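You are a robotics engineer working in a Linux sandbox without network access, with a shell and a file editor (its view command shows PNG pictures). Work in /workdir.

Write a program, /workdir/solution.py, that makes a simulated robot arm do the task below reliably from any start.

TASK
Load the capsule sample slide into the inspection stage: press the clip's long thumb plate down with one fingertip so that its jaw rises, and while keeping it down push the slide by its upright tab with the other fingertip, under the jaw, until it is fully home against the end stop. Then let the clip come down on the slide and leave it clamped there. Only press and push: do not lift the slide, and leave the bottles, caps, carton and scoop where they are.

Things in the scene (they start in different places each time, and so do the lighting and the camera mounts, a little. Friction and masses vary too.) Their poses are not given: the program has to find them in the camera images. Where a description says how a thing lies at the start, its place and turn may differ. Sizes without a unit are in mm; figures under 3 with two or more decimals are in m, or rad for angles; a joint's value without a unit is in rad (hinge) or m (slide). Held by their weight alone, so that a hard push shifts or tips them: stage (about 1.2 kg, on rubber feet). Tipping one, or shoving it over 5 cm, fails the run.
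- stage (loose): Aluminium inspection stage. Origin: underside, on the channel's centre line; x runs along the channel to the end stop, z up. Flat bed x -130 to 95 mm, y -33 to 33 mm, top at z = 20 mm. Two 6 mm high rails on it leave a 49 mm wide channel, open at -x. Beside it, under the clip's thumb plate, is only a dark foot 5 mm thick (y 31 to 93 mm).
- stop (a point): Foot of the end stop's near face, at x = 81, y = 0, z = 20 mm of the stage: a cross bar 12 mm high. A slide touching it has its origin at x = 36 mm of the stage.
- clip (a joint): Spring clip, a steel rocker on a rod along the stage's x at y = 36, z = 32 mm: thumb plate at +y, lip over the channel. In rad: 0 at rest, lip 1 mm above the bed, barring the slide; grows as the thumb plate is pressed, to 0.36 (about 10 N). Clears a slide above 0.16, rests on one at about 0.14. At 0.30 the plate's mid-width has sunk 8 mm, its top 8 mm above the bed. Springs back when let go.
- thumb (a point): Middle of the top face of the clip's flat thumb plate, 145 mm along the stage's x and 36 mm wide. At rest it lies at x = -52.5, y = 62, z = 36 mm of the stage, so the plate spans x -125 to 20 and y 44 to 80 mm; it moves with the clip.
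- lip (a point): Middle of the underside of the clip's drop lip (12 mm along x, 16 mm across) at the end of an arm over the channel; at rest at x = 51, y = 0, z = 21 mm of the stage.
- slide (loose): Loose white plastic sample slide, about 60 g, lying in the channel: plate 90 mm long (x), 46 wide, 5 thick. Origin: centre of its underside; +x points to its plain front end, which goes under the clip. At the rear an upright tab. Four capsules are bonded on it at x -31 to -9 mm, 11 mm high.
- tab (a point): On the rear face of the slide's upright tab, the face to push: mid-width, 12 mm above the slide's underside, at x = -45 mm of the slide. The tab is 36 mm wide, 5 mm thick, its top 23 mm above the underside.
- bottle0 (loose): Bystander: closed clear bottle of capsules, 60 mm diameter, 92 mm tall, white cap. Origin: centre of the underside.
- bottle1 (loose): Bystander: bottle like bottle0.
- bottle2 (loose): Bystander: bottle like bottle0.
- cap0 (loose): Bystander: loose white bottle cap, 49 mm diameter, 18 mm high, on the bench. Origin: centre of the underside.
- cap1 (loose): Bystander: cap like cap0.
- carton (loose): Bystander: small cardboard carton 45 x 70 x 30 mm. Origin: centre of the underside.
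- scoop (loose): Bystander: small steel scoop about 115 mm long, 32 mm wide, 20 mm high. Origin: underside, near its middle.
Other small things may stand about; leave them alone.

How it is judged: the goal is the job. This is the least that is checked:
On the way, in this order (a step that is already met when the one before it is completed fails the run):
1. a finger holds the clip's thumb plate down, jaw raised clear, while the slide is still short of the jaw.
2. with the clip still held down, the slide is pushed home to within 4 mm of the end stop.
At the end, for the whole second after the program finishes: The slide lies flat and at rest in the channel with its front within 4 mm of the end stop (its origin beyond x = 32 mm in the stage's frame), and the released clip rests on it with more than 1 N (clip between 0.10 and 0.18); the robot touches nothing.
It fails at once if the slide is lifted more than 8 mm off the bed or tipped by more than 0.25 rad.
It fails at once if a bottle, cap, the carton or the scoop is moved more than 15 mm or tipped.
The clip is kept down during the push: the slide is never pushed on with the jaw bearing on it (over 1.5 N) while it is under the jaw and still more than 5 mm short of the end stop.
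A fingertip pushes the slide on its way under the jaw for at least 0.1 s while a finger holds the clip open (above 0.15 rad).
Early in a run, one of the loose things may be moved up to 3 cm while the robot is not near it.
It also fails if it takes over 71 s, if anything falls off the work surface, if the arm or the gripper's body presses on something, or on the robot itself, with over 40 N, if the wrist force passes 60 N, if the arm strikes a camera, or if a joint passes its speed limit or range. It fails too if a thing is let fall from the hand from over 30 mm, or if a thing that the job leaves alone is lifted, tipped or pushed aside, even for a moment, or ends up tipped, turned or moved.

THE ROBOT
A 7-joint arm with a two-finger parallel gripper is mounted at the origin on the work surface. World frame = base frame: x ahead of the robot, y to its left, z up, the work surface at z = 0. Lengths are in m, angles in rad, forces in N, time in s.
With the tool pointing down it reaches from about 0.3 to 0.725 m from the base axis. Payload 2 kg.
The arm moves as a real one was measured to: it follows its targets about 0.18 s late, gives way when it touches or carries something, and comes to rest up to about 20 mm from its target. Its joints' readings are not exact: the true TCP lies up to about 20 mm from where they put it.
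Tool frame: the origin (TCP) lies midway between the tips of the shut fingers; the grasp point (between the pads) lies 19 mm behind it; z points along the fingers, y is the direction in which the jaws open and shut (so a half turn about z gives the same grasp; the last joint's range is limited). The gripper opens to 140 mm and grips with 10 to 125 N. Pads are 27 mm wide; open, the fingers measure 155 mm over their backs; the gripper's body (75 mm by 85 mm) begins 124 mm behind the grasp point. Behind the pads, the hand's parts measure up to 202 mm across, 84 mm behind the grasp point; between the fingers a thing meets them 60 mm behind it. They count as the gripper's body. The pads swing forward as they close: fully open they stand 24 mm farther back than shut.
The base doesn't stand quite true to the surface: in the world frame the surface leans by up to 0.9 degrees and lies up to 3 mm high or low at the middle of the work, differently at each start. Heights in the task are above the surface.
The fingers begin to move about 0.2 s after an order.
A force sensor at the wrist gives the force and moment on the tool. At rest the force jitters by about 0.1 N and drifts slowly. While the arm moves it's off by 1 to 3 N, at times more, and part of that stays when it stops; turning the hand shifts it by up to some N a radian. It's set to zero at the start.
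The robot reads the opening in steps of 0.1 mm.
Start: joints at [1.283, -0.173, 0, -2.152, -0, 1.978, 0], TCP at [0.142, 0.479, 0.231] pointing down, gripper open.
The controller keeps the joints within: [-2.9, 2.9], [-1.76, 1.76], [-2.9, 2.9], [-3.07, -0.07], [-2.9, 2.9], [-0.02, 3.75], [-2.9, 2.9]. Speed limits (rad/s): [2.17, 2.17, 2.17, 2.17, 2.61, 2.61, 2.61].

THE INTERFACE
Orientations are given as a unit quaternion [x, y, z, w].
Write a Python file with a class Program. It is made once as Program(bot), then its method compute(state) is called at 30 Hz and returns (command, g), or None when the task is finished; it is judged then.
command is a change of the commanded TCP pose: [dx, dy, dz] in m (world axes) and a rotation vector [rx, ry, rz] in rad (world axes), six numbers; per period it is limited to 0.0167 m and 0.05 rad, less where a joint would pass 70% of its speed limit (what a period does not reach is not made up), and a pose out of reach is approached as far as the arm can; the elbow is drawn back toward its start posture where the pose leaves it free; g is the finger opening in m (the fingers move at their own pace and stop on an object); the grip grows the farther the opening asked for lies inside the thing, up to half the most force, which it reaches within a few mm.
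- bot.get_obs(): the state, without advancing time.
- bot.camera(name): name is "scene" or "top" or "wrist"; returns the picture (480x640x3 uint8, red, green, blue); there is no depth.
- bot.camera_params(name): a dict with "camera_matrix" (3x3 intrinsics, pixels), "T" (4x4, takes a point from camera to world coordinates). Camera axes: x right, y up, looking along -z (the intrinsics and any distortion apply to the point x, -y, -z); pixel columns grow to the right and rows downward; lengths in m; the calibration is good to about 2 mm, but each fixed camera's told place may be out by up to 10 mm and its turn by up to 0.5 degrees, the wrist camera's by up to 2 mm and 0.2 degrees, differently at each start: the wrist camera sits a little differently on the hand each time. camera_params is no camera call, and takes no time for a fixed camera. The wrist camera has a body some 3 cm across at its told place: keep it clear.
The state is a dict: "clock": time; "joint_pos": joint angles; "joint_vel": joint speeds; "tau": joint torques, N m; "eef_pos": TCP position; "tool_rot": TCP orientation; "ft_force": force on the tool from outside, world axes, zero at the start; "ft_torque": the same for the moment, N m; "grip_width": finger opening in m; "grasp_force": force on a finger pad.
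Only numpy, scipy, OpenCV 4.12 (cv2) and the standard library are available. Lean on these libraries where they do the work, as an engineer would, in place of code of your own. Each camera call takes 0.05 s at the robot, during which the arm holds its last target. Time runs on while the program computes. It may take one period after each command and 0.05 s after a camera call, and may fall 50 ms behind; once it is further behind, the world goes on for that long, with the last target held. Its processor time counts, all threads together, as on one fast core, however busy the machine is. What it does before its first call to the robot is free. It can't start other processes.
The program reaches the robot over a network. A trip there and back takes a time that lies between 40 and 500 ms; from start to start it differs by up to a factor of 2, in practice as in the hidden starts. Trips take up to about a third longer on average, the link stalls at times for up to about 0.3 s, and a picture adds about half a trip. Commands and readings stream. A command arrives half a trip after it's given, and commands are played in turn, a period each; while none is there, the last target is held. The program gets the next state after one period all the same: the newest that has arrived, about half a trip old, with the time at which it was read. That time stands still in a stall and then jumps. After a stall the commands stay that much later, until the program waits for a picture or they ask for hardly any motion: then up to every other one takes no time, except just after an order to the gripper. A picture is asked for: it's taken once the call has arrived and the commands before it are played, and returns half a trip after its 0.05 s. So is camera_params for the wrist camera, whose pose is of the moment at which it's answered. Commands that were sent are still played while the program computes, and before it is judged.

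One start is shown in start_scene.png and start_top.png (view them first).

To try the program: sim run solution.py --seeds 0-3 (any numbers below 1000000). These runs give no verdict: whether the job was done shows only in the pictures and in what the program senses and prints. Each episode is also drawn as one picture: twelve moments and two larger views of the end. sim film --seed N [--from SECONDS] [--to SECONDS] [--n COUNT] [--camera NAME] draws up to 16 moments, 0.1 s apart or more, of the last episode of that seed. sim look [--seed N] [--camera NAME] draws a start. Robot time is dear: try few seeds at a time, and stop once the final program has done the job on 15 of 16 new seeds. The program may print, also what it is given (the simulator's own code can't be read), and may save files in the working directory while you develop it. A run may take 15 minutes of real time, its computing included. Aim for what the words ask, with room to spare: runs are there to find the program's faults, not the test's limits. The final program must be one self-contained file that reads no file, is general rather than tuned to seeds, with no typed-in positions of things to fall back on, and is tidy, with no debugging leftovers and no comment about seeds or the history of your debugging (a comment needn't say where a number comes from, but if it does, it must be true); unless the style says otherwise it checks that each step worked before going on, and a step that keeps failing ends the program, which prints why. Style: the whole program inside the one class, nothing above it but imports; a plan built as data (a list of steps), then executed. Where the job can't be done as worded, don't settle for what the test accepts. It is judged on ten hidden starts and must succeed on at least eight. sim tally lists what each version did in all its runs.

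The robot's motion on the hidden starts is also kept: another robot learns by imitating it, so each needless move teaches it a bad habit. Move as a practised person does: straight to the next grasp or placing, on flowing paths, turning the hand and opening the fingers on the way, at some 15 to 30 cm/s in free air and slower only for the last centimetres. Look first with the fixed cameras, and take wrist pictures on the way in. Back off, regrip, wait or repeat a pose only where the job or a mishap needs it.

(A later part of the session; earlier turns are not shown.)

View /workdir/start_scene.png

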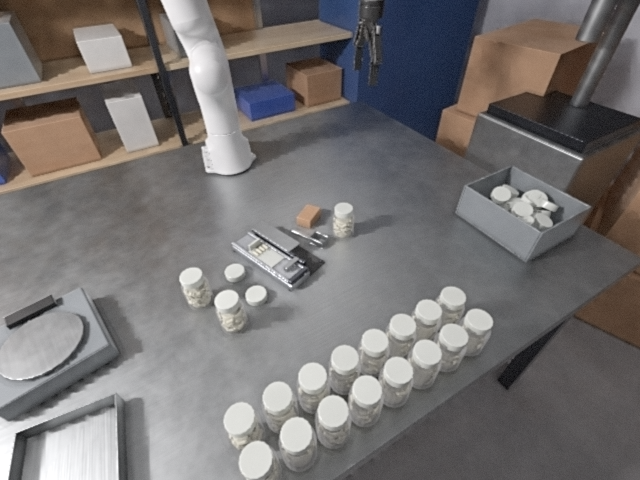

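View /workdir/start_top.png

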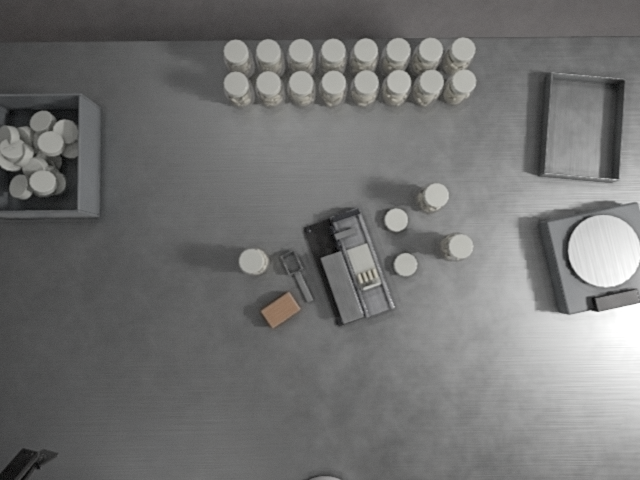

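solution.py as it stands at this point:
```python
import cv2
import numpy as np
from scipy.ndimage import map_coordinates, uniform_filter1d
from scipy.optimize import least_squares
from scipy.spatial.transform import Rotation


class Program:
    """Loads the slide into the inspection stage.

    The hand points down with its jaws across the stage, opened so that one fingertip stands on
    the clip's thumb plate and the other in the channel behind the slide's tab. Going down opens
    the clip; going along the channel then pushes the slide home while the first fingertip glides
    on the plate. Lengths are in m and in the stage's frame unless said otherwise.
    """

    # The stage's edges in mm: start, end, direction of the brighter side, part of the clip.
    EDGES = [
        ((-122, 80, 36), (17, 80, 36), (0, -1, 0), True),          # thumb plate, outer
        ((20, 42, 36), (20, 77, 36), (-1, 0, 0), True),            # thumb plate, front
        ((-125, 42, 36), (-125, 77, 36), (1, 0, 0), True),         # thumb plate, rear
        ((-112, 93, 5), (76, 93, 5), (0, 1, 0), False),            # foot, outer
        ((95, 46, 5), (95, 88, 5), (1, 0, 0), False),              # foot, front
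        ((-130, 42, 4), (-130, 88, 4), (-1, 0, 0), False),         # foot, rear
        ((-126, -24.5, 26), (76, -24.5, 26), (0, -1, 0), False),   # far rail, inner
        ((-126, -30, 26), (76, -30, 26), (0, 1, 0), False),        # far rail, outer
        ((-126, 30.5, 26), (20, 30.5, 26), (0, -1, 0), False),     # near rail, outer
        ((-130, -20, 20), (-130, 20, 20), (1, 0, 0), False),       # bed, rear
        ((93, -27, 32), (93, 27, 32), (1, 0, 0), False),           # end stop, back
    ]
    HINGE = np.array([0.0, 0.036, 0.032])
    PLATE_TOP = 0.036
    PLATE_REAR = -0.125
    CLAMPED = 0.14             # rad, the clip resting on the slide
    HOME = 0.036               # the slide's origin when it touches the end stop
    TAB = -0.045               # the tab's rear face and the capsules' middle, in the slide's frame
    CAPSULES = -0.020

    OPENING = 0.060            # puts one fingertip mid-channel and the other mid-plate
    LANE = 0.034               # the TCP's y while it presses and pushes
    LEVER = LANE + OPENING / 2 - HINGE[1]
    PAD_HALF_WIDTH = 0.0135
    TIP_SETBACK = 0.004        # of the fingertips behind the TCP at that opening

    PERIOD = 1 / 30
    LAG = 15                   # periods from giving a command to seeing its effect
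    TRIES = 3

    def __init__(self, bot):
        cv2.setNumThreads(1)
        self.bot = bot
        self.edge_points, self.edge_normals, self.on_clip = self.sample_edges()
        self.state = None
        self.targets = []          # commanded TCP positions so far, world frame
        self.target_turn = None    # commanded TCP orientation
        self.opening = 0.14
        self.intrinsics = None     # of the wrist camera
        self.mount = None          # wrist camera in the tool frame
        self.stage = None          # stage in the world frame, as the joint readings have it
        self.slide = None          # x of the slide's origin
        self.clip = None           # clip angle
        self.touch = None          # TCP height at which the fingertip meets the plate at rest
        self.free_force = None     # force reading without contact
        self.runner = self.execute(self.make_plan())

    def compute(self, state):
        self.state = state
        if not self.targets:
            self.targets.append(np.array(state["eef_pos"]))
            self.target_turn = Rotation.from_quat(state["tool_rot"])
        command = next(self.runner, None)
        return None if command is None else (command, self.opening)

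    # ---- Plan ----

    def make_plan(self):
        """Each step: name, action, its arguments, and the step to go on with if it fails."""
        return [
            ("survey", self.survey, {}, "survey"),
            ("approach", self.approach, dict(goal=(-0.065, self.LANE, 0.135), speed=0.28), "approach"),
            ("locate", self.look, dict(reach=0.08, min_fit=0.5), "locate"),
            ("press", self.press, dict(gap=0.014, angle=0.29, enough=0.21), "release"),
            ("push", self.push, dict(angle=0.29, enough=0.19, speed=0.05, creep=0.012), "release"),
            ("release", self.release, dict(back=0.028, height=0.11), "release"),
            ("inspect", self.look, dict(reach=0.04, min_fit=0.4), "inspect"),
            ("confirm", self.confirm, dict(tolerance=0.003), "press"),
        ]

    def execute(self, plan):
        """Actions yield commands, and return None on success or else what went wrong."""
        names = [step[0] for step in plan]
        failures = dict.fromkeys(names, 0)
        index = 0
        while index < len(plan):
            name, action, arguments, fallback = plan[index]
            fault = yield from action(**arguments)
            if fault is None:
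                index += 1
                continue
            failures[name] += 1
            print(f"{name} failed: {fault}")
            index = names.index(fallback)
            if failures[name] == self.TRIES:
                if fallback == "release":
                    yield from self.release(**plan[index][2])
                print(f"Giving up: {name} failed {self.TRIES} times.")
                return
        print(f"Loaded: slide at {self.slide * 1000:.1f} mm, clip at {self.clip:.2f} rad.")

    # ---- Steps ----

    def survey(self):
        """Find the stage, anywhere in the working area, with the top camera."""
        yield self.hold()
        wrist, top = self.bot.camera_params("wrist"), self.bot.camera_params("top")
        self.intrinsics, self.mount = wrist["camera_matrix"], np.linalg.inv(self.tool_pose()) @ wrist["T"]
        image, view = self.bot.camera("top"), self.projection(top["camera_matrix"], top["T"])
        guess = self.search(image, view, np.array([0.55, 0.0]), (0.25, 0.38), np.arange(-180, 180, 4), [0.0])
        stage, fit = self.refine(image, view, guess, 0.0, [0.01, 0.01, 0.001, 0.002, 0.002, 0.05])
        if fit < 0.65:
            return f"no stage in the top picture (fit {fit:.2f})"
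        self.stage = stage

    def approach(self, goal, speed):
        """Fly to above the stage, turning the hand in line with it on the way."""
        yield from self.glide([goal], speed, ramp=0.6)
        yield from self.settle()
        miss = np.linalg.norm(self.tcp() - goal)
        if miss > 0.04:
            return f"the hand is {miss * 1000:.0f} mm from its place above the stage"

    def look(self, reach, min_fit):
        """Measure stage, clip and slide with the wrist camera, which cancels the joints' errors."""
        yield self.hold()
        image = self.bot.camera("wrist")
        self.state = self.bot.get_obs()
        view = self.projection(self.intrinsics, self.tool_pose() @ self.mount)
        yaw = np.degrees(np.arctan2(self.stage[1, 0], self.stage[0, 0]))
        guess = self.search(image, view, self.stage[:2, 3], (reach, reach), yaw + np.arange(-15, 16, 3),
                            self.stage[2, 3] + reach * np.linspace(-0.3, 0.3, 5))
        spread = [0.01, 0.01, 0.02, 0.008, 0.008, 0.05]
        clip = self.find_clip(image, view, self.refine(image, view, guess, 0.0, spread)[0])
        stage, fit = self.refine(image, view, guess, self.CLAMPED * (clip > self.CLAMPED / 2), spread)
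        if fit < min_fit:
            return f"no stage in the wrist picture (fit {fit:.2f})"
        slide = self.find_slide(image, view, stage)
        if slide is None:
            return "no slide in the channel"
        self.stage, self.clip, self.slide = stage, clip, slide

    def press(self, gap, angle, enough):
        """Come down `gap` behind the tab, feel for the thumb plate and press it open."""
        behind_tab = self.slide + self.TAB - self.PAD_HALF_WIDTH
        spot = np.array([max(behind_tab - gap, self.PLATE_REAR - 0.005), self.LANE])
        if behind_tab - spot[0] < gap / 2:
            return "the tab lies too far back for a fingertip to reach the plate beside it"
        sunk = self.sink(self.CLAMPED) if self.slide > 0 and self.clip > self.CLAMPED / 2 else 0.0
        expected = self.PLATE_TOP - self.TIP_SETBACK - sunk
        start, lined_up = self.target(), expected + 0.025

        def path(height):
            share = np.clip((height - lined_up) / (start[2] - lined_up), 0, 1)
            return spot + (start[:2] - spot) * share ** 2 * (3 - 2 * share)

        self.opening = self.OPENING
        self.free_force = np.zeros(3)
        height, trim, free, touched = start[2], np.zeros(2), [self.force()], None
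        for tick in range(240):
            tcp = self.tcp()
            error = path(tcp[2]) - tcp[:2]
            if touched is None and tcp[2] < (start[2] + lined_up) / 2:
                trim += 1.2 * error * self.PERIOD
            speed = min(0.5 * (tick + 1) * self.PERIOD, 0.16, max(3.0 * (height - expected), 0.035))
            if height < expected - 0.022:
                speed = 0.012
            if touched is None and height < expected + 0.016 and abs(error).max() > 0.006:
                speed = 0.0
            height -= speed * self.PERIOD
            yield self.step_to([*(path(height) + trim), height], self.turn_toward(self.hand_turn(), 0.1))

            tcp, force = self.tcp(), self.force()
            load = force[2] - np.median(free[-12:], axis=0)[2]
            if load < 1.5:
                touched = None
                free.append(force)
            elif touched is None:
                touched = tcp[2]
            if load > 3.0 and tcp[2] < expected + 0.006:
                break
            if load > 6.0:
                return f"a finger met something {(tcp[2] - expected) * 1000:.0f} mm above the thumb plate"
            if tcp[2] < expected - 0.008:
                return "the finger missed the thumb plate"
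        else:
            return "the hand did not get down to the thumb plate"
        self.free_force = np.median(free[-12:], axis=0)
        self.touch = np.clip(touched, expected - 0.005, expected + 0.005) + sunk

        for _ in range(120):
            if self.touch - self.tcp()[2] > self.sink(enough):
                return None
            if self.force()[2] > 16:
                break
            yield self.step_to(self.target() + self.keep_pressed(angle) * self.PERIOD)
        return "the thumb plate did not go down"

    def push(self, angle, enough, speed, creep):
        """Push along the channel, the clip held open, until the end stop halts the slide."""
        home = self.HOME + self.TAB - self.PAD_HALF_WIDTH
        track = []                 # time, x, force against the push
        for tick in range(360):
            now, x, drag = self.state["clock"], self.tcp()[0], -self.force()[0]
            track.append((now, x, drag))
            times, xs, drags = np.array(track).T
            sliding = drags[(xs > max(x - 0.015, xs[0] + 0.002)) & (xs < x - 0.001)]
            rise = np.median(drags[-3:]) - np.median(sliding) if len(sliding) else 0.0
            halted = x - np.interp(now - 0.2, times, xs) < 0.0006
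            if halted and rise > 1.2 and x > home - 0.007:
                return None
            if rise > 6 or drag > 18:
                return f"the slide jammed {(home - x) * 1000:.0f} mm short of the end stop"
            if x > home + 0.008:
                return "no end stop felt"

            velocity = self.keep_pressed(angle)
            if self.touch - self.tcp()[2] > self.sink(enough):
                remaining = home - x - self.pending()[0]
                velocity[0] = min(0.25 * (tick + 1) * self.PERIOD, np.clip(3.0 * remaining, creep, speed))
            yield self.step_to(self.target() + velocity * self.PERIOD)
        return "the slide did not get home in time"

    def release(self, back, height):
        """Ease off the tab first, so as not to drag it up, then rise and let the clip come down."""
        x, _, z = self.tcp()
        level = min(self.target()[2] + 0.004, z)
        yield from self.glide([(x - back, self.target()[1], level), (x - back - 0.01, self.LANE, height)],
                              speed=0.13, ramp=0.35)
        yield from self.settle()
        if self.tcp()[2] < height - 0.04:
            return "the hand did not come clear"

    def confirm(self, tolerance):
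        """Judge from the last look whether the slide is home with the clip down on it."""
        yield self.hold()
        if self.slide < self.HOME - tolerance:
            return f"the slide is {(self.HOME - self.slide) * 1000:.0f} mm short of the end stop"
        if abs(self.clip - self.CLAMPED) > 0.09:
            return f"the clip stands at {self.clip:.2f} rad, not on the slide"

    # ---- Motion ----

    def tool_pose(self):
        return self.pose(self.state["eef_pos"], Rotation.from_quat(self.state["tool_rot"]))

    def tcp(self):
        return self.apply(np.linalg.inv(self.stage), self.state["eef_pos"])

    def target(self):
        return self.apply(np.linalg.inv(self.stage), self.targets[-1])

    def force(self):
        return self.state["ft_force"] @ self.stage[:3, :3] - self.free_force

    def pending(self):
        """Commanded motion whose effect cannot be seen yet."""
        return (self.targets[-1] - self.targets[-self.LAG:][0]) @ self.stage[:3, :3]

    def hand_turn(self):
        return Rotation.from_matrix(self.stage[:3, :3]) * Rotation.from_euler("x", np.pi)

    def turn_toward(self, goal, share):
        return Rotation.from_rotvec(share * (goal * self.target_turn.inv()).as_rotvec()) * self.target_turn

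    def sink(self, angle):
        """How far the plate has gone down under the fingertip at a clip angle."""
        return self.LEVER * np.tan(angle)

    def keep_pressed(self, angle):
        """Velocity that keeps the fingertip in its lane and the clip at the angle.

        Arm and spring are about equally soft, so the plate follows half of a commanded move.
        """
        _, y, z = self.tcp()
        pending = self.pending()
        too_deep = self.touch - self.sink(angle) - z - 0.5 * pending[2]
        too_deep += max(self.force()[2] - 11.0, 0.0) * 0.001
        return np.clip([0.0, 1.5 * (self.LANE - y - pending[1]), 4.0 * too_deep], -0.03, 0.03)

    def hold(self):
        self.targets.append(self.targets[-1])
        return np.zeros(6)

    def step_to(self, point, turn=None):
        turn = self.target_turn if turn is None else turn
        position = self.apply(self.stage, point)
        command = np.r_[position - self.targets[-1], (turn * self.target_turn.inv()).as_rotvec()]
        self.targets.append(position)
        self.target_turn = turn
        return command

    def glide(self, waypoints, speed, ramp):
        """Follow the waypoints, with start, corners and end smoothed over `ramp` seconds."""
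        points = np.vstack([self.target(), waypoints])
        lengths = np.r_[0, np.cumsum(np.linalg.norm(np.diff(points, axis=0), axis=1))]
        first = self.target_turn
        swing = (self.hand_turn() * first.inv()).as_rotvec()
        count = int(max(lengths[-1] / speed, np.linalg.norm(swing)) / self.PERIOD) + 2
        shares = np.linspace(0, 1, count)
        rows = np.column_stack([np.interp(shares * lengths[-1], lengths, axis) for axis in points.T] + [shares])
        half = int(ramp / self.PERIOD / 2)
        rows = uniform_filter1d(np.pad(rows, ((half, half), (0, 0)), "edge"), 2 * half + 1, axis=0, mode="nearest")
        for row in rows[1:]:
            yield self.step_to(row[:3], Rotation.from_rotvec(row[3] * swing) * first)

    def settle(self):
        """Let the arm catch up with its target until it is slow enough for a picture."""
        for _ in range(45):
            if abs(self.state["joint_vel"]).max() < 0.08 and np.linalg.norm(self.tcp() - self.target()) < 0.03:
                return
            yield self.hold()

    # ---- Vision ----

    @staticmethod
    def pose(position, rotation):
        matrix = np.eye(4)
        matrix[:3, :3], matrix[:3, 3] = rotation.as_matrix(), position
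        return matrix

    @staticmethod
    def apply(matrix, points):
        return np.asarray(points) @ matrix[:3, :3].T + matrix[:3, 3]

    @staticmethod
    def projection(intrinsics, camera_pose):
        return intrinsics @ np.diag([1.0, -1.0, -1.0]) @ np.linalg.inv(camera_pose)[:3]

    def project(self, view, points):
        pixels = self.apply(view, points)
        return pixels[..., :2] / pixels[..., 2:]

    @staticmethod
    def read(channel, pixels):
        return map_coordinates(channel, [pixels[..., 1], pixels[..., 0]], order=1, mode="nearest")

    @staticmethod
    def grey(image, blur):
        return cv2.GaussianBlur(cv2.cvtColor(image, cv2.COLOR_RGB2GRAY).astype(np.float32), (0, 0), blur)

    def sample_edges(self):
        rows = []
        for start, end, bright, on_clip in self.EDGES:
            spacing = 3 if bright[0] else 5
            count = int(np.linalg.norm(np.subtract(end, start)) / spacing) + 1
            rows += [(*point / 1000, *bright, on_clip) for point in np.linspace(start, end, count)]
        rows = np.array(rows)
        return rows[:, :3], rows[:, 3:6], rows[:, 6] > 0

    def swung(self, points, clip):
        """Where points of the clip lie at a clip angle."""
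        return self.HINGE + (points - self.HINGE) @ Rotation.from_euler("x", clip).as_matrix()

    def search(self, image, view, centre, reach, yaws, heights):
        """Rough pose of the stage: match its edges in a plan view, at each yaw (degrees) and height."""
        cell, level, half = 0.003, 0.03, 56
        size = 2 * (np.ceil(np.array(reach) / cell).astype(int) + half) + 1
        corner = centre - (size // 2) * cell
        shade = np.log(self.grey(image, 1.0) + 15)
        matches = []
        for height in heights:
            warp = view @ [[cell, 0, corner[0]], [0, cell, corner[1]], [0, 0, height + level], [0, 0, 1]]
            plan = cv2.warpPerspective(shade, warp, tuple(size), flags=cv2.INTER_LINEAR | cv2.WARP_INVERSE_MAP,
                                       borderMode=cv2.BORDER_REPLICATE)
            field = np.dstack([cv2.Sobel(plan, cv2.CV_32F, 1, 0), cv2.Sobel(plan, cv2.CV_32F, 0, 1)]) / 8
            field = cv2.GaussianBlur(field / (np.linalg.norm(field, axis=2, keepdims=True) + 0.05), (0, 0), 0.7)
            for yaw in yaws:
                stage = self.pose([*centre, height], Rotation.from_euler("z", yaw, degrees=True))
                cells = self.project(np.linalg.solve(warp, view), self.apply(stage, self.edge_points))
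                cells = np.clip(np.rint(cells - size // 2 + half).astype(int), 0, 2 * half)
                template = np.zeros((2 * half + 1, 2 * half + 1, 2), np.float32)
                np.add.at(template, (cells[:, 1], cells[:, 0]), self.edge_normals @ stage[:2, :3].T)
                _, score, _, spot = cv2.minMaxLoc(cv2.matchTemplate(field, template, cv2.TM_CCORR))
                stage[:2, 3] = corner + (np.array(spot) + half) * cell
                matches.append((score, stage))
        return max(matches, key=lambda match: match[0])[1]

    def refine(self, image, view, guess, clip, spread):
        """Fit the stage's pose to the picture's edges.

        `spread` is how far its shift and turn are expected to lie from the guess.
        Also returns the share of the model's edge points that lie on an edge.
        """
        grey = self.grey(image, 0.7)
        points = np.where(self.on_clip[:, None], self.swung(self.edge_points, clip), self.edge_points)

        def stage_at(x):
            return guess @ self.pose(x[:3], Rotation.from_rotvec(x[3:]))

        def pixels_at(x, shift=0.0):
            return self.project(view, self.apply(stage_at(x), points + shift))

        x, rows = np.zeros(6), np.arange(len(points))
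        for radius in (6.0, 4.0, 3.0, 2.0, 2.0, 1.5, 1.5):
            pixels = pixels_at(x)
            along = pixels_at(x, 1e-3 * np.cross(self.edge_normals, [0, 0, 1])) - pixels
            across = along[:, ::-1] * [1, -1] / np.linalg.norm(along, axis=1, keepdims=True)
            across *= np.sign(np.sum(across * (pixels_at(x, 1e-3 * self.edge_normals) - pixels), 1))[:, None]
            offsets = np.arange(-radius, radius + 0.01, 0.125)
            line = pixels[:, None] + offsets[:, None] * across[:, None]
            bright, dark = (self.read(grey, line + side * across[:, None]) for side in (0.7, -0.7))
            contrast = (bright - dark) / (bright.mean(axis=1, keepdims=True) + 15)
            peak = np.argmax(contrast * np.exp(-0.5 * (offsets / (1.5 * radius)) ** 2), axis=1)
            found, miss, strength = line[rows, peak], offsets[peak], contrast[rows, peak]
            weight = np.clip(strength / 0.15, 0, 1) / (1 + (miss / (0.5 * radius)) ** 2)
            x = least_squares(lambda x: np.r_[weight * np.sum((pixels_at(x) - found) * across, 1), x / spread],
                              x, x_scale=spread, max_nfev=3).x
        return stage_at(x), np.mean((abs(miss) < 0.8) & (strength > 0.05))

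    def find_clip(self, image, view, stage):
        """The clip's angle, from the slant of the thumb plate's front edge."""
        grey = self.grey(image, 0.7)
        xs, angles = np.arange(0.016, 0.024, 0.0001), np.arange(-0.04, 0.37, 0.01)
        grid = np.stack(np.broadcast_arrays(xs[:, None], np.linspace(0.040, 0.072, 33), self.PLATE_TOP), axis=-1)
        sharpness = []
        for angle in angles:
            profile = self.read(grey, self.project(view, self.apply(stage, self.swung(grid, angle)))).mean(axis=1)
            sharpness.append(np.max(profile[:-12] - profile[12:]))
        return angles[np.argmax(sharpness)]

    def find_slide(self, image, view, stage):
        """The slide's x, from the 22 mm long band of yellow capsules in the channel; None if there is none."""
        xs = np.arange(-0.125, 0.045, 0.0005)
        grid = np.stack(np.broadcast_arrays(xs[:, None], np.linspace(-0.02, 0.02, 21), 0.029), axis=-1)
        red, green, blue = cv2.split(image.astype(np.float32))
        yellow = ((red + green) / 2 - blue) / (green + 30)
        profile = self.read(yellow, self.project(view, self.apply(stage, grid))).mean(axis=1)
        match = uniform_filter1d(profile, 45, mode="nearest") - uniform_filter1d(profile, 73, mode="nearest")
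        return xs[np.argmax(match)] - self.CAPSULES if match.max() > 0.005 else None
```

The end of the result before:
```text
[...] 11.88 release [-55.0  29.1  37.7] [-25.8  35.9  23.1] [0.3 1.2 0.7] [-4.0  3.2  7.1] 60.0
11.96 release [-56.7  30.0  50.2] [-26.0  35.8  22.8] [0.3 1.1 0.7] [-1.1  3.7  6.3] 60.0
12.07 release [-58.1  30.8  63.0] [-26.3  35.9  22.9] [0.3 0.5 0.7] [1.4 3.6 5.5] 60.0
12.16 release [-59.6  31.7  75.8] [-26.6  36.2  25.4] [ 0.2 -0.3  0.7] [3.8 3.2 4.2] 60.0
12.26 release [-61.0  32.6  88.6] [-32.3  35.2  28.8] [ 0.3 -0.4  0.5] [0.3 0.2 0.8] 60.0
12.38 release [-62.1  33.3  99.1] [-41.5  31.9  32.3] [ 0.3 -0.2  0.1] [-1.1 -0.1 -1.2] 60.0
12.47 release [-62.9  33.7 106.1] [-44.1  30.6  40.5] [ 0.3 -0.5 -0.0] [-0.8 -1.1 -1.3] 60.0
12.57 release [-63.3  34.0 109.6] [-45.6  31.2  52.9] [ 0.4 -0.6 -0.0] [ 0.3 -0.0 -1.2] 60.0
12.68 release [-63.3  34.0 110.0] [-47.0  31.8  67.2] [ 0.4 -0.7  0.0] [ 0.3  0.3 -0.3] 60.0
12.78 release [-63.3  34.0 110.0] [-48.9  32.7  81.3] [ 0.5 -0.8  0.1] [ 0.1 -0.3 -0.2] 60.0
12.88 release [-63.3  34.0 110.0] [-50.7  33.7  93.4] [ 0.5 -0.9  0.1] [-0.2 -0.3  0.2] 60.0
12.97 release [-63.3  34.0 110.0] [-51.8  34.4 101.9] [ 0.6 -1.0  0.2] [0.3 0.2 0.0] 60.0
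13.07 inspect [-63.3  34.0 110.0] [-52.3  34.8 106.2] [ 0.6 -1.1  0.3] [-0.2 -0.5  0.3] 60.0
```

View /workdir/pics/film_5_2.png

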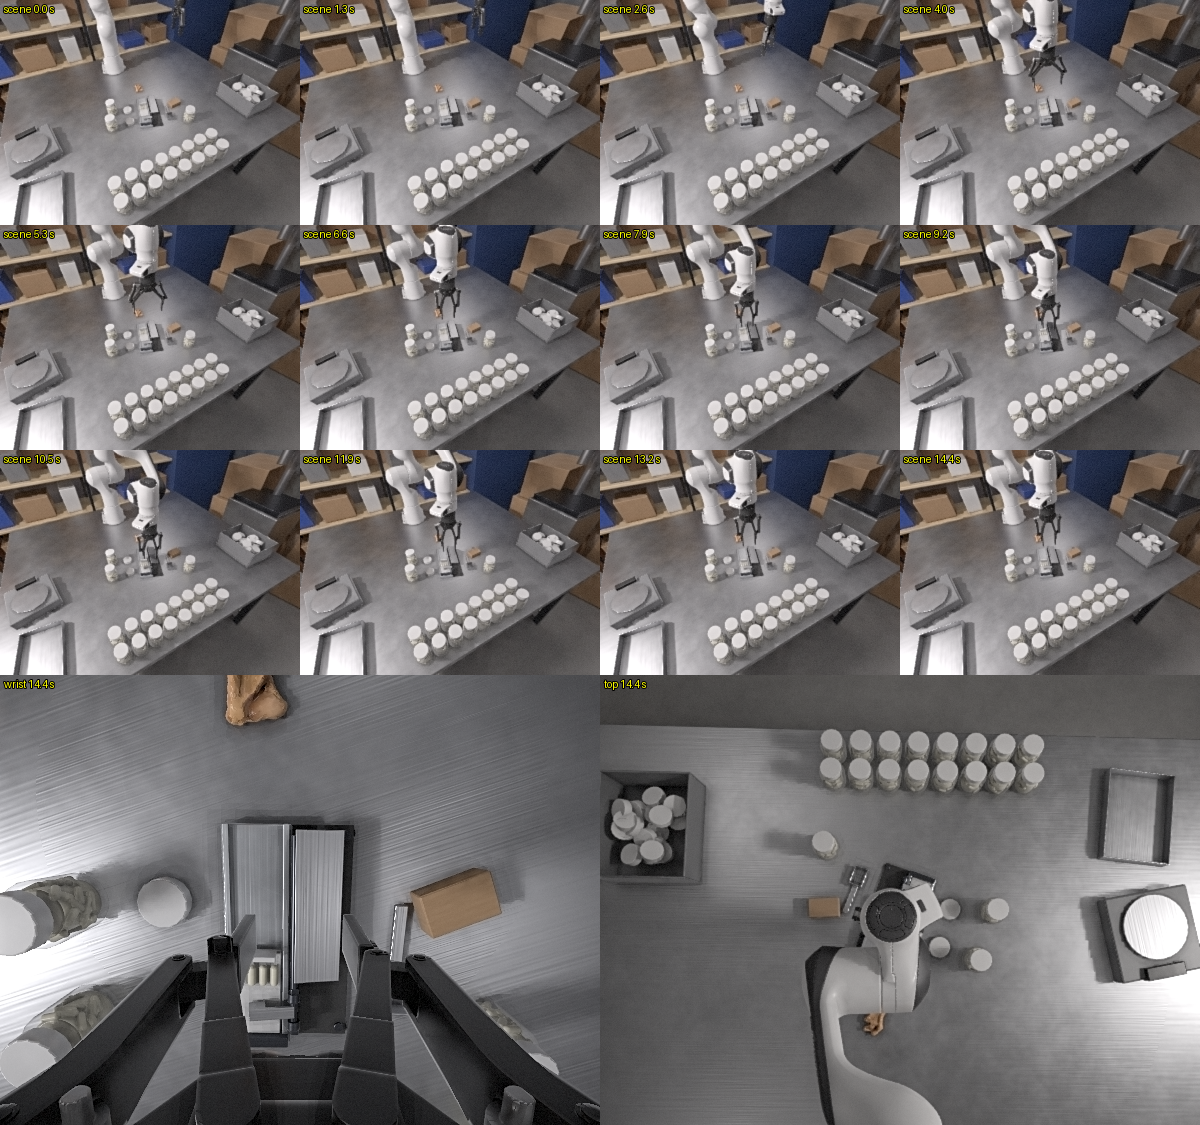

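```bash
cd /workdir; python3 - <<'E'
s=open('solution.py').read()
def rep(a,b):
    global s
    assert a in s,a
    s=s.replace(a,b)
rep("    LANE = 0.034 ","    LANE = 0.033 ")
rep("    LEVER = LANE + OPENING / 2 - HINGE[1]\n","")
rep("    HOME = 0.036 ","    UNDER_JAW = 0.002          # the slide's origin when its front has passed under the lip\n    HOME = 0.036 ")
rep('''        clip = self.find_clip(image, view, self.refine(image, view, guess, 0.0, spread)[0])
        stage, fit = self.refine(image, view, guess, self.CLAMPED * (clip > self.CLAMPED / 2), spread)
        if fit < min_fit:
            return f"no stage in the wrist picture (fit {fit:.2f})"
        slide = self.find_slide(image, view, stage)
        if slide is None:
            return "no slide in the channel"
        self.stage, self.clip, self.slide = stage, clip, slide
''','''        for clip in (0.0, self.CLAMPED):
            stage, fit = self.refine(image, view, guess, clip, spread)
            slide = self.find_slide(image, view, stage)
            if slide is None or slide < self.UNDER_JAW:
                break
        if fit < min_fit:
            return f"no stage in the wrist picture (fit {fit:.2f})"
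        if slide is None:
            return "no slide in the channel"
        self.stage, self.slide, self.clip = stage, slide, self.find_clip(image, view, stage)
''')
rep("sunk = self.sink(self.CLAMPED) if self.slide > 0 and self.clip > self.CLAMPED / 2 else 0.0","sunk = self.sink(self.CLAMPED, self.LANE) if self.slide > self.UNDER_JAW else 0.0")
rep("if load > 3.0 and tcp[2] < expected + 0.006:","if load > 3.0 and tcp[2] < expected + 0.005:")
rep("np.clip(touched, expected - 0.005, expected + 0.005)","np.clip(touched, expected - 0.006, expected + 0.002)")
rep('''            if self.touch - self.tcp()[2] > self.sink(enough):
                return None''','''            if self.is_open(enough) and self.force()[2] > 5:
                return None''')
rep('''            if self.touch - self.tcp()[2] > self.sink(enough):
                remaining = home - x - self.pending()[0]
                velocity[0] = min(0.25 * (tick + 1) * self.PERIOD, np.clip(3.0 * remaining, creep, speed))
''','''            if self.is_open(enough):
                # The first stretch only loads the soft arm. It is taken faster, and leans toward
                # the hinge, because the fingertip runs down the sloping plate once it glides.
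                loading = np.clip((start + 0.03 - self.target()[0]) / 0.015, 0, 1)
                remaining = home - x - self.pending()[0] + 0.02 * loading
                velocity[0] = min(0.5 * (tick + 1) * self.PERIOD,
                                  np.clip(3.0 * remaining, creep, speed * (1 + 0.6 * loading)))
                velocity[1] -= 0.28 * loading * velocity[0]
''')
rep('''        track = []  ''','''        start = self.target()[0]
        track = []  ''')
rep("x > home - 0.007:","x > home - 0.008:")
rep("speed=0.13, ramp=0.35","speed=0.16, ramp=0.3")
rep('''    def sink(self, angle):
        """How far the plate has gone down under the fingertip at a clip angle."""
        return self.LEVER * np.tan(angle)
''','''    def sink(self, angle, y):
        """How far the plate has gone down under the fingertip at a clip angle, with the TCP at y."""
        return (y + self.OPENING / 2 - self.HINGE[1]) * np.tan(angle)

    def is_open(self, angle):
        _, y, z = self.tcp()
        return self.touch - z > self.sink(angle, y)
''')
rep('''        pending = self.pending()
        too_deep = self.touch - self.sink(angle) - z - 0.5 * pending[2]
        too_deep += max(self.force()[2] - 11.0, 0.0) * 0.001
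        return np.clip([0.0, 1.5 * (self.LANE - y - pending[1]), 4.0 * too_deep], -0.03, 0.03)
''','''        load = self.force()[2]
        too_deep = self.touch - self.sink(angle, y) - z - 0.5 * self.pending()[2]
        too_deep += 0.001 * (load - np.clip(load, 5.0, 11.0))
        return np.clip([0.0, 1.2 * (self.LANE - y), 4.0 * too_deep], -0.03, 0.03)
''')
rep('''        for _ in range(45):
            if abs(self.state["joint_vel"]).max() < 0.08 and np.linalg.norm(self.tcp() - self.target()) < 0.03:
                return
            yield self.hold()
''','''        for _ in range(45):
            time, position = self.state["clock"], self.tcp()
            yield self.hold()
            slow = np.linalg.norm(self.tcp() - position) < 0.04 * (self.state["clock"] - time)
            if slow and np.linalg.norm(self.tcp() - self.target()) < 0.03:
                return
''')
rep('''        Arm and spring are about equally soft, so the plate follows half of a commanded move.
''','''        Arm and spring are about equally soft, so the plate follows half of a commanded move.
        The height is corrected further if the force leaves the range that the open clip needs.
''')
open('solution.py','w').write(s)
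E
cat > sm.py <<'E'
import pickle,numpy as np,sys,glob
for f in sys.argv[1:]:
    log,pics,S,touch,F0=pickle.load(open(f,'rb')); I=np.linalg.inv(S)
    ph=np.array([l[4] for l in log]); P=np.array([I[:3,:3]@l[0]['eef_pos']+I[:3,3] for l in log])*1e3; F=np.array([I[:3,:3]@l[0]['ft_force']-F0 for l in log])
    m=ph=='push'; p=P[m]; f_=F[m]; th=np.arctan((touch*1e3-p[:,2])/(p[:,1]-6)); u=p[:,0]>-64
    tq=(f_[:,2]*np.cos(th)+f_[:,1]*np.sin(th))*(p[:,1]-6)/np.cos(th); thf=(tq/28-2.7)/7.2*.36
    d=P[(ph=='press')&(P[:,2]<44)]
    r=P[(ph=='release')&(P[:,2]>p[-1,2]+4)]
    print(f,'touch %.1f'%(touch*1e3),'xdown %.1f'%(d[:,0].max()),'y %.1f..%.1f'%(p[:,1].min(),p[:,1].max()),'zmin %.1f'%p[:,2].min(),'th %.2f..%.2f'%(th[u].min(),th[u].max()),'thF %.2f'%np.median(thf[u]),'xend %.1f'%p[-1,0],'Fxmax %.1f Fzmax %.1f'%(-F[(ph=='release')|m,0].min(),F[:,2].max()),'backoff %.1f'%(p[-1,0]-r[:,0].max()))
E
cat solution.py wrap.txt > dev.py; rm d/r_*; sim run dev.py --seeds 4-7; python3 sm.py d/r_*
```

```text
seed 4: ran (13.89 s, 0.8 s of it while the program computed)
  peaks (forces smoothed over 0.04 s; joint_speed as a share of its limit): {'wrist_N': 11.46, 'joint_speed': 0.22}
  printed:
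    survey 0.0 0.0 [ 5.984e+02 -4.520e+01  1.000e-01] [  0.   0. -20.] fit 0.91 slide None clip None
    locate 4.4 5.1 [616.1 -56.7  10.1] [ -0.2  -0.5 -19.9] fit 0.82 slide -0.020999999999999925 clip 0.040000000000000015
    press 5.1 7.5 tcp [-94.6  31.   28. ] F [-2.6 -2.5  8.1] touch 0.03371235190151893
    push 7.5 9.8 tcp [-24.1  36.7  23.2] F [-6.9  2.8  6.9] touch 0.03371235190151893
    inspect 11.6 12.1 [616.3 -56.8   8.9] [ -0.1  -0.5 -19.7] fit 0.73 slide 0.03550000000000013 clip 0.15000000000000002
    Loaded: slide at 35.5 mm, clip at 0.15 rad.
    d/r_598_-45.pkl
seed 5: ran (13.3 s, 0.81 s of it while the program computed)
  peaks (forces smoothed over 0.04 s; joint_speed as a share of its limit): {'wrist_N': 11.56, 'joint_speed': 0.21}
  printed:
    survey 0.0 0.0 [5.92e+02 1.27e+02 1.00e-01] [  0.    0.  -10.2] fit 0.83 slide None clip None
    locate 3.8 4.3 [604.4 120.2   7.3] [  0.4  -0.2 -10.5] fit 0.88 slide -0.03999999999999994 clip 0.050000000000000024
    press 4.3 6.6 tcp [-113.7   30.9   28.1] F [-1.8 -2.2  7.3] touch 0.03353840639730415
    push 6.6 9.6 tcp [-23.9  35.6  24.1] F [-7.6  2.8  7. ] touch 0.03353840639730415
    inspect 11.2 11.6 [604.5 119.9   6.9] [  0.4  -0.4 -10.4] fit 0.67 slide 0.03450000000000013 clip 0.15000000000000002
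    Loaded: slide at 34.5 mm, clip at 0.15 rad.
    d/r_592_126.pkl
seed 6: ran (12.69 s, 0.79 s of it while the program computed)
  peaks (forces smoothed over 0.04 s; joint_speed as a share of its limit): {'wrist_N': 12.07, 'joint_speed': 0.21}
  printed:
    survey 0.0 0.0 [5.359e+02 3.690e+01 5.000e-01] [ 0.   0.  -5.4] fit 0.92 slide None clip None
    locate 4.0 4.5 [550.8  31.9  12.6] [-0.  -0.3 -6.6] fit 0.87 slide -0.007999999999999913 clip 0.02000000000000001
    press 4.5 6.8 tcp [-81.3  32.4  25.1] F [-2.1 -1.2  7. ] touch 0.030811066387116236
    push 6.8 9.0 tcp [-24.9  35.2  20.8] F [-7.8  2.8  7.6] touch 0.030811066387116236
    inspect 10.6 11.0 [550.8  32.3  11.2] [ 0.  -0.3 -6.3] fit 0.79 slide 0.03500000000000013 clip 0.16000000000000003
    Loaded: slide at 35.0 mm, clip at 0.16 rad.
    d/r_535_36.pkl
seed 7: ran (13.8 s, 0.74 s of it while the program computed)
  peaks (forces smoothed over 0.04 s; joint_speed as a share of its limit): {'wrist_N': 12.06, 'joint_speed': 0.18}
  printed:
    survey 0.0 0.0 [5.328e+02 1.645e+02 4.000e-01] [  0.    0.  -12.4] fit 0.76 slide None clip None
    locate 3.9 4.6 [548.8 160.6  11.9] [  0.6  -0.8 -13.2] fit 0.82 slide -0.03149999999999993 clip 0.02000000000000001
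    press 4.6 7.0 tcp [-104.4   30.7   26.2] F [-2.  -2.9  8.8] touch 0.03151122402693553
    push 7.0 9.5 tcp [-25.8  37.6  20.4] F [-7.7  2.6  6.6] touch 0.03151122402693553
    inspect 11.2 11.9 [548.4 160.9  11.3] [  0.5  -1.  -13.2] fit 0.76 slide 0.03500000000000013 clip 0.15000000000000002
    Loaded: slide at 35.0 mm, clip at 0.15 rad.
    d/r_532_164.pkl
seed 4 drawn, picture: /workdir/pics/film_9_4.png
seed 5 drawn, picture: /workdir/pics/film_9_5.png
seed 6 drawn, picture: /workdir/pics/film_9_6.png
seed 7 drawn, picture: /workdir/pics/film_9_7.png
4 run
d/r_532_164.pkl touch 31.5 xdown -104.2 y 30.6..38.5 zmin 19.6 th 0.33..0.35 thF 0.30 xend -25.8 Fxmax 9.1 Fzmax 10.1 backoff 1.5
d/r_535_36.pkl touch 30.8 xdown -81.2 y 32.2..35.3 zmin 20.2 th 0.31..0.35 thF 0.31 xend -24.9 Fxmax 8.7 Fzmax 9.3 backoff 1.4
d/r_592_126.pkl touch 33.5 xdown -113.7 y 30.6..37.0 zmin 23.0 th 0.31..0.33 thF 0.27 xend -23.9 Fxmax 8.6 Fzmax 8.4 backoff 2.1
d/r_598_-45.pkl touch 33.7 xdown -94.6 y 30.9..37.8 zmin 21.9 th 0.33..0.36 thF 0.32 xend -24.1 Fxmax 8.6 Fzmax 8.9 backoff 1.9
```

```bash
cd /workdir; cat > ends.py <<'E'
import pickle,numpy as np,sys,cv2
from solution import Program
P=Program(None); out=[]
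for f in sys.argv[1:]:
    n,im,view,(S,q),G=pickle.load(open(f,'rb'))[1][-1]
    k=.0003; H=view@S@np.array([[0,k,-.03],[k,0,-.04],[0,0,.025],[0,0,1]])
    o=cv2.warpPerspective(im[...,::-1].copy(),H,(380,450),flags=cv2.INTER_CUBIC|cv2.WARP_INVERSE_MAP)
    for x in (.077,.081): v=int((x+.03)/k); cv2.line(o,(215,v),(250,v),(0,0,255),1)
    cv2.putText(o,f[4:-4],(5,20),0,.6,(0,255,255),2); out.append(o)
out+=[out[0]*0]*(-len(out)%4)
cv2.imwrite('m.png',np.vstack([np.hstack(out[i:i+4]) for i in range(0,len(out),4)]))
E
python3 ends.py d/r_*; sim film --seed 7 --from 6.5 --to 11.2 --n 16 --camera wrist
```

View /workdir/m.png

```text
picture: /workdir/pics/part_0_7.png
```

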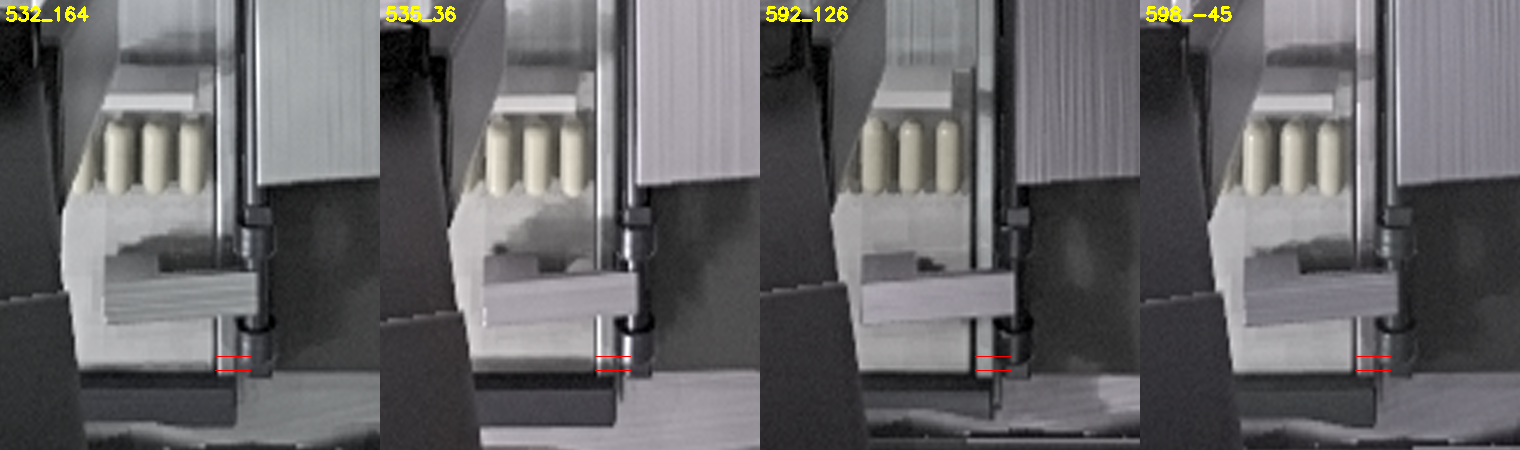

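View /workdir/pics/part_0_7.png

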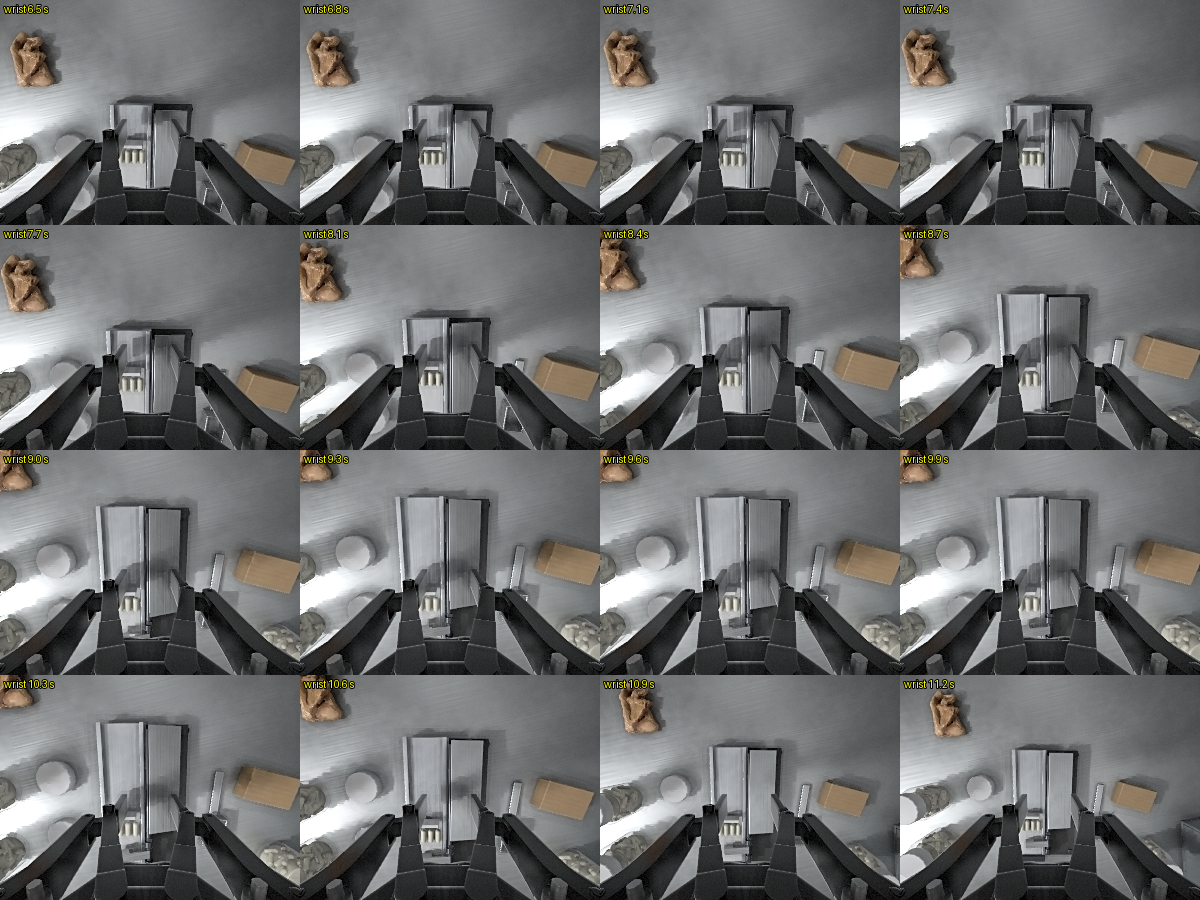

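```bash
cd /workdir; python3 - <<'E'
s=open('solution.py').read()
def rep(a,b):
    global s
    assert a in s,a
    s=s.replace(a,b)
rep('''            ("locate", self.look, dict(reach=0.08, min_fit=0.5), "locate"),
            ("press", self.press, dict(gap=0.014, angle=0.29, enough=0.21), "release"),
''','''            ("locate", self.look, dict(reach=0.08), "locate"),
            ("descend", self.descend, dict(gap=0.015, speed=0.16, creep=0.035), "approach"),
            ("press", self.press, dict(angle=0.29, enough=0.21), "release"),
''')
rep('dict(reach=0.04, min_fit=0.4)','dict(reach=0.04)')
rep('dict(tolerance=0.003), "press")','dict(tolerance=0.003), "descend")')
rep("def look(self, reach, min_fit):","def look(self, reach):")
rep("fit < min_fit","fit < 0.42")
rep("fit < 0.65","fit < 0.55")
rep('''                if fallback == "release":
                    yield from self.release(**plan[index][2])
''','''                if fallback in ("approach", "release"):      # these take the hand clear
                    _, action, arguments, _ = plan[index]
                    yield from action(**arguments)
''')
rep('''        yield from self.glide([goal], speed, ramp=0.6)
''','''        clear = np.maximum(self.target(), [-np.inf, -np.inf, goal[2]])
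        yield from self.glide([clear, goal], speed, ramp=0.6)
''')
rep('''    def press(self, gap, angle, enough):
        """Come down `gap` behind the tab, feel for the thumb plate and press it open."""''','''    def descend(self, gap, speed, creep):
        """Come down `gap` behind the tab, setting the fingers on the way, until the plate is felt."""''')
a=s.index("            speed = min(0.5 * (tick + 1) * self.PERIOD, 0.16"); b=s.index("            yield self.step_to([*(path")
s=s[:a]+'''            rate = min(0.5 * (tick + 1) * self.PERIOD, np.clip(3.0 * (height - expected), creep, speed))
            if height < expected - 0.022:
                rate = creep / 3
            if touched is None and height < expected + 0.016 and abs(error).max() > 0.006:
                rate = 0.0     # line up before going down beside the tab
            height -= rate * self.PERIOD
'''+s[b:]
rep('''                break
            if load > 6.0:''','''                self.free_force = np.median(free[-12:], axis=0)
                self.touch = np.clip(touched, expected - 0.006, expected + 0.002) + sunk
                return None
            if load > 6.0:''')
rep('''        else:
            return "the hand did not get down to the thumb plate"
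        self.free_force = np.median(free[-12:], axis=0)
        self.touch = np.clip(touched, expected - 0.006, expected + 0.002) + sunk

''','''        return "the hand did not get down to the thumb plate"

    def press(self, angle, enough):
        """Press the thumb plate toward `angle`, until height and force both show the jaw raised."""
''')
rep('''                # The first stretch only loads the soft arm. It is taken faster, and leans toward
                # the hinge, because the fingertip runs down the sloping plate once it glides.
''','''                # The first stretch only loads the soft arm. It is taken faster, and leans up toward
                # the hinge, because the fingertip runs down the sloping plate once it glides.
''')
rep("velocity[1] -= 0.28 * loading * velocity[0]","velocity[1:] += np.array([-0.28, 0.12]) * loading * velocity[0]")
open('solution.py','w').write(s)
E
sed -i "s/if n in('press','push')/if n in('push',)/" wrap.txt
sed -i "s/(ph=='press')&/(ph=='descend')\&/" sm.py
for s in $(seq 100 115); do sim look --seed $s --camera top; done | awk '{print $2}' > looks.txt
cat > t6.py <<'E'
import pickle,numpy as np,cv2
from solution import *
P=Program(None); p=pickle.load(open('d/p0.pkl','rb'))['top'][1]; view=P.projection(p['camera_matrix'],p['T']); out=[]
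for f in open('looks.txt').read().split():
    im=cv2.imread(f)[...,::-1].copy(); r=[]
    for k in range(2):
        G=P.search(im,view,np.array([.55,0]),(.25,.38),np.arange(-180,180,4),[0.]); S,q=P.refine(im,view,G,0.,[0.01, 0.01, 0.001, 0.002, 0.002, 0.05])
        r.append(q)
        if k==0:
            px=P.project(view,P.apply(S,P.edge_points)); o=im[...,::-1].copy()
            for v in px: cv2.circle(o,tuple(int(round(a)) for a in v),0,(0,0,255),-1)
            out.append(o[100:400,100:540]); r+=[S[0,3],S[1,3],np.degrees(np.arctan2(S[1,0],S[0,0]))]
            m=np.zeros(im.shape[:2],np.uint8); cv2.fillConvexPoly(m,cv2.convexHull(px.astype(np.int32)),255); im=cv2.inpaint(im,cv2.dilate(m,np.ones((15,15))),3,cv2.INPAINT_TELEA)
    print(np.round(r,2))
cv2.imwrite('m.png',np.vstack([np.hstack(out[i:i+4]) for i in range(0,16,4)]))
E
python3 t6.py
cat solution.py wrap.txt > fault.py; cat >> fault.py <<'E'
    nd=0; np_=0
    def descend(s,**k):
        s.nd+=1
        if s.nd==1: s.slide+=0.024
        return (yield from super().descend(**k))
    def push(s,**k):
        s.np_+=1
        for c in super().push(**k) if s.np_==1 else ():
            if s.tcp()[0]>-0.05: return 'injected'
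            yield c
        return (yield from super().push(**k))
E
rm d/r_*; sim run fault.py --seeds 8
```

View /workdir/m.png

```text
[  0.82   0.52   0.12 -20.24   0.13]
[ 0.8   0.63 -0.17  2.4   0.2 ]
[ 0.75  0.6  -0.07 -8.71  0.11]
[ 0.91  0.6   0.04 16.96  0.09]
[ 9.400e-01  5.600e-01  1.000e-02 -1.809e+01  1.100e-01]
[ 0.93  0.62 -0.   -0.92  0.2 ]
[ 0.79  0.64 -0.09 -0.67  0.11]
[ 0.77  0.65 -0.09 10.3   0.11]
[ 0.8   0.54  0.03 -9.06  0.11]
[ 0.95  0.63  0.03 -9.36  0.09]
[ 0.91  0.54 -0.09 -0.73  0.21]
[ 0.77  0.57 -0.16  7.2   0.11]
[  0.88   0.54   0.16 -23.25   0.16]
[ 0.82  0.53 -0.05  4.48  0.12]
[ 0.82  0.62 -0.13  7.77  0.17]
[7.600e-01 5.500e-01 1.000e-02 1.515e+01 1.400e-01]
seed 8: ran (17.89 s, 0.99 s of it while the program computed)
  peaks (forces smoothed over 0.04 s; joint_speed as a share of its limit): {'wrist_N': 20.64, 'joint_speed': 0.23}
  printed:
    survey 0.0 0.0 [4.766e+02 6.110e+01 4.000e-01] [ 0.   0.  12.7] fit 0.74 slide None clip None
    locate 4.3 5.1 [487.6  59.2   8.1] [-0.1 -0.3 12.3] fit 0.89 slide -0.011999999999999917 clip 0.010000000000000009
    descend failed: a finger met something 10 mm above the thumb plate
    locate 8.4 9.0 [488.3  58.9   7.9] [-0.5 -0.2 12.4] fit 0.79 slide -0.011499999999999917 clip 6.938893903907228e-18
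    push 11.8 13.4 tcp [-49.2  37.   21.1] F [-9.2  3.2 12.3] touch 0.02889582644400261
    push failed: injected
    inspect 15.5 16.1 [487.3  60.5   6.3] [-0.1  0.5 12.6] fit 0.59 slide 0.03550000000000013 clip 0.16000000000000003
    Loaded: slide at 35.5 mm, clip at 0.16 rad.
    d/r_476_61.pkl
seed 8 drawn, picture: /workdir/pics/film_10_8.png
1 run
```

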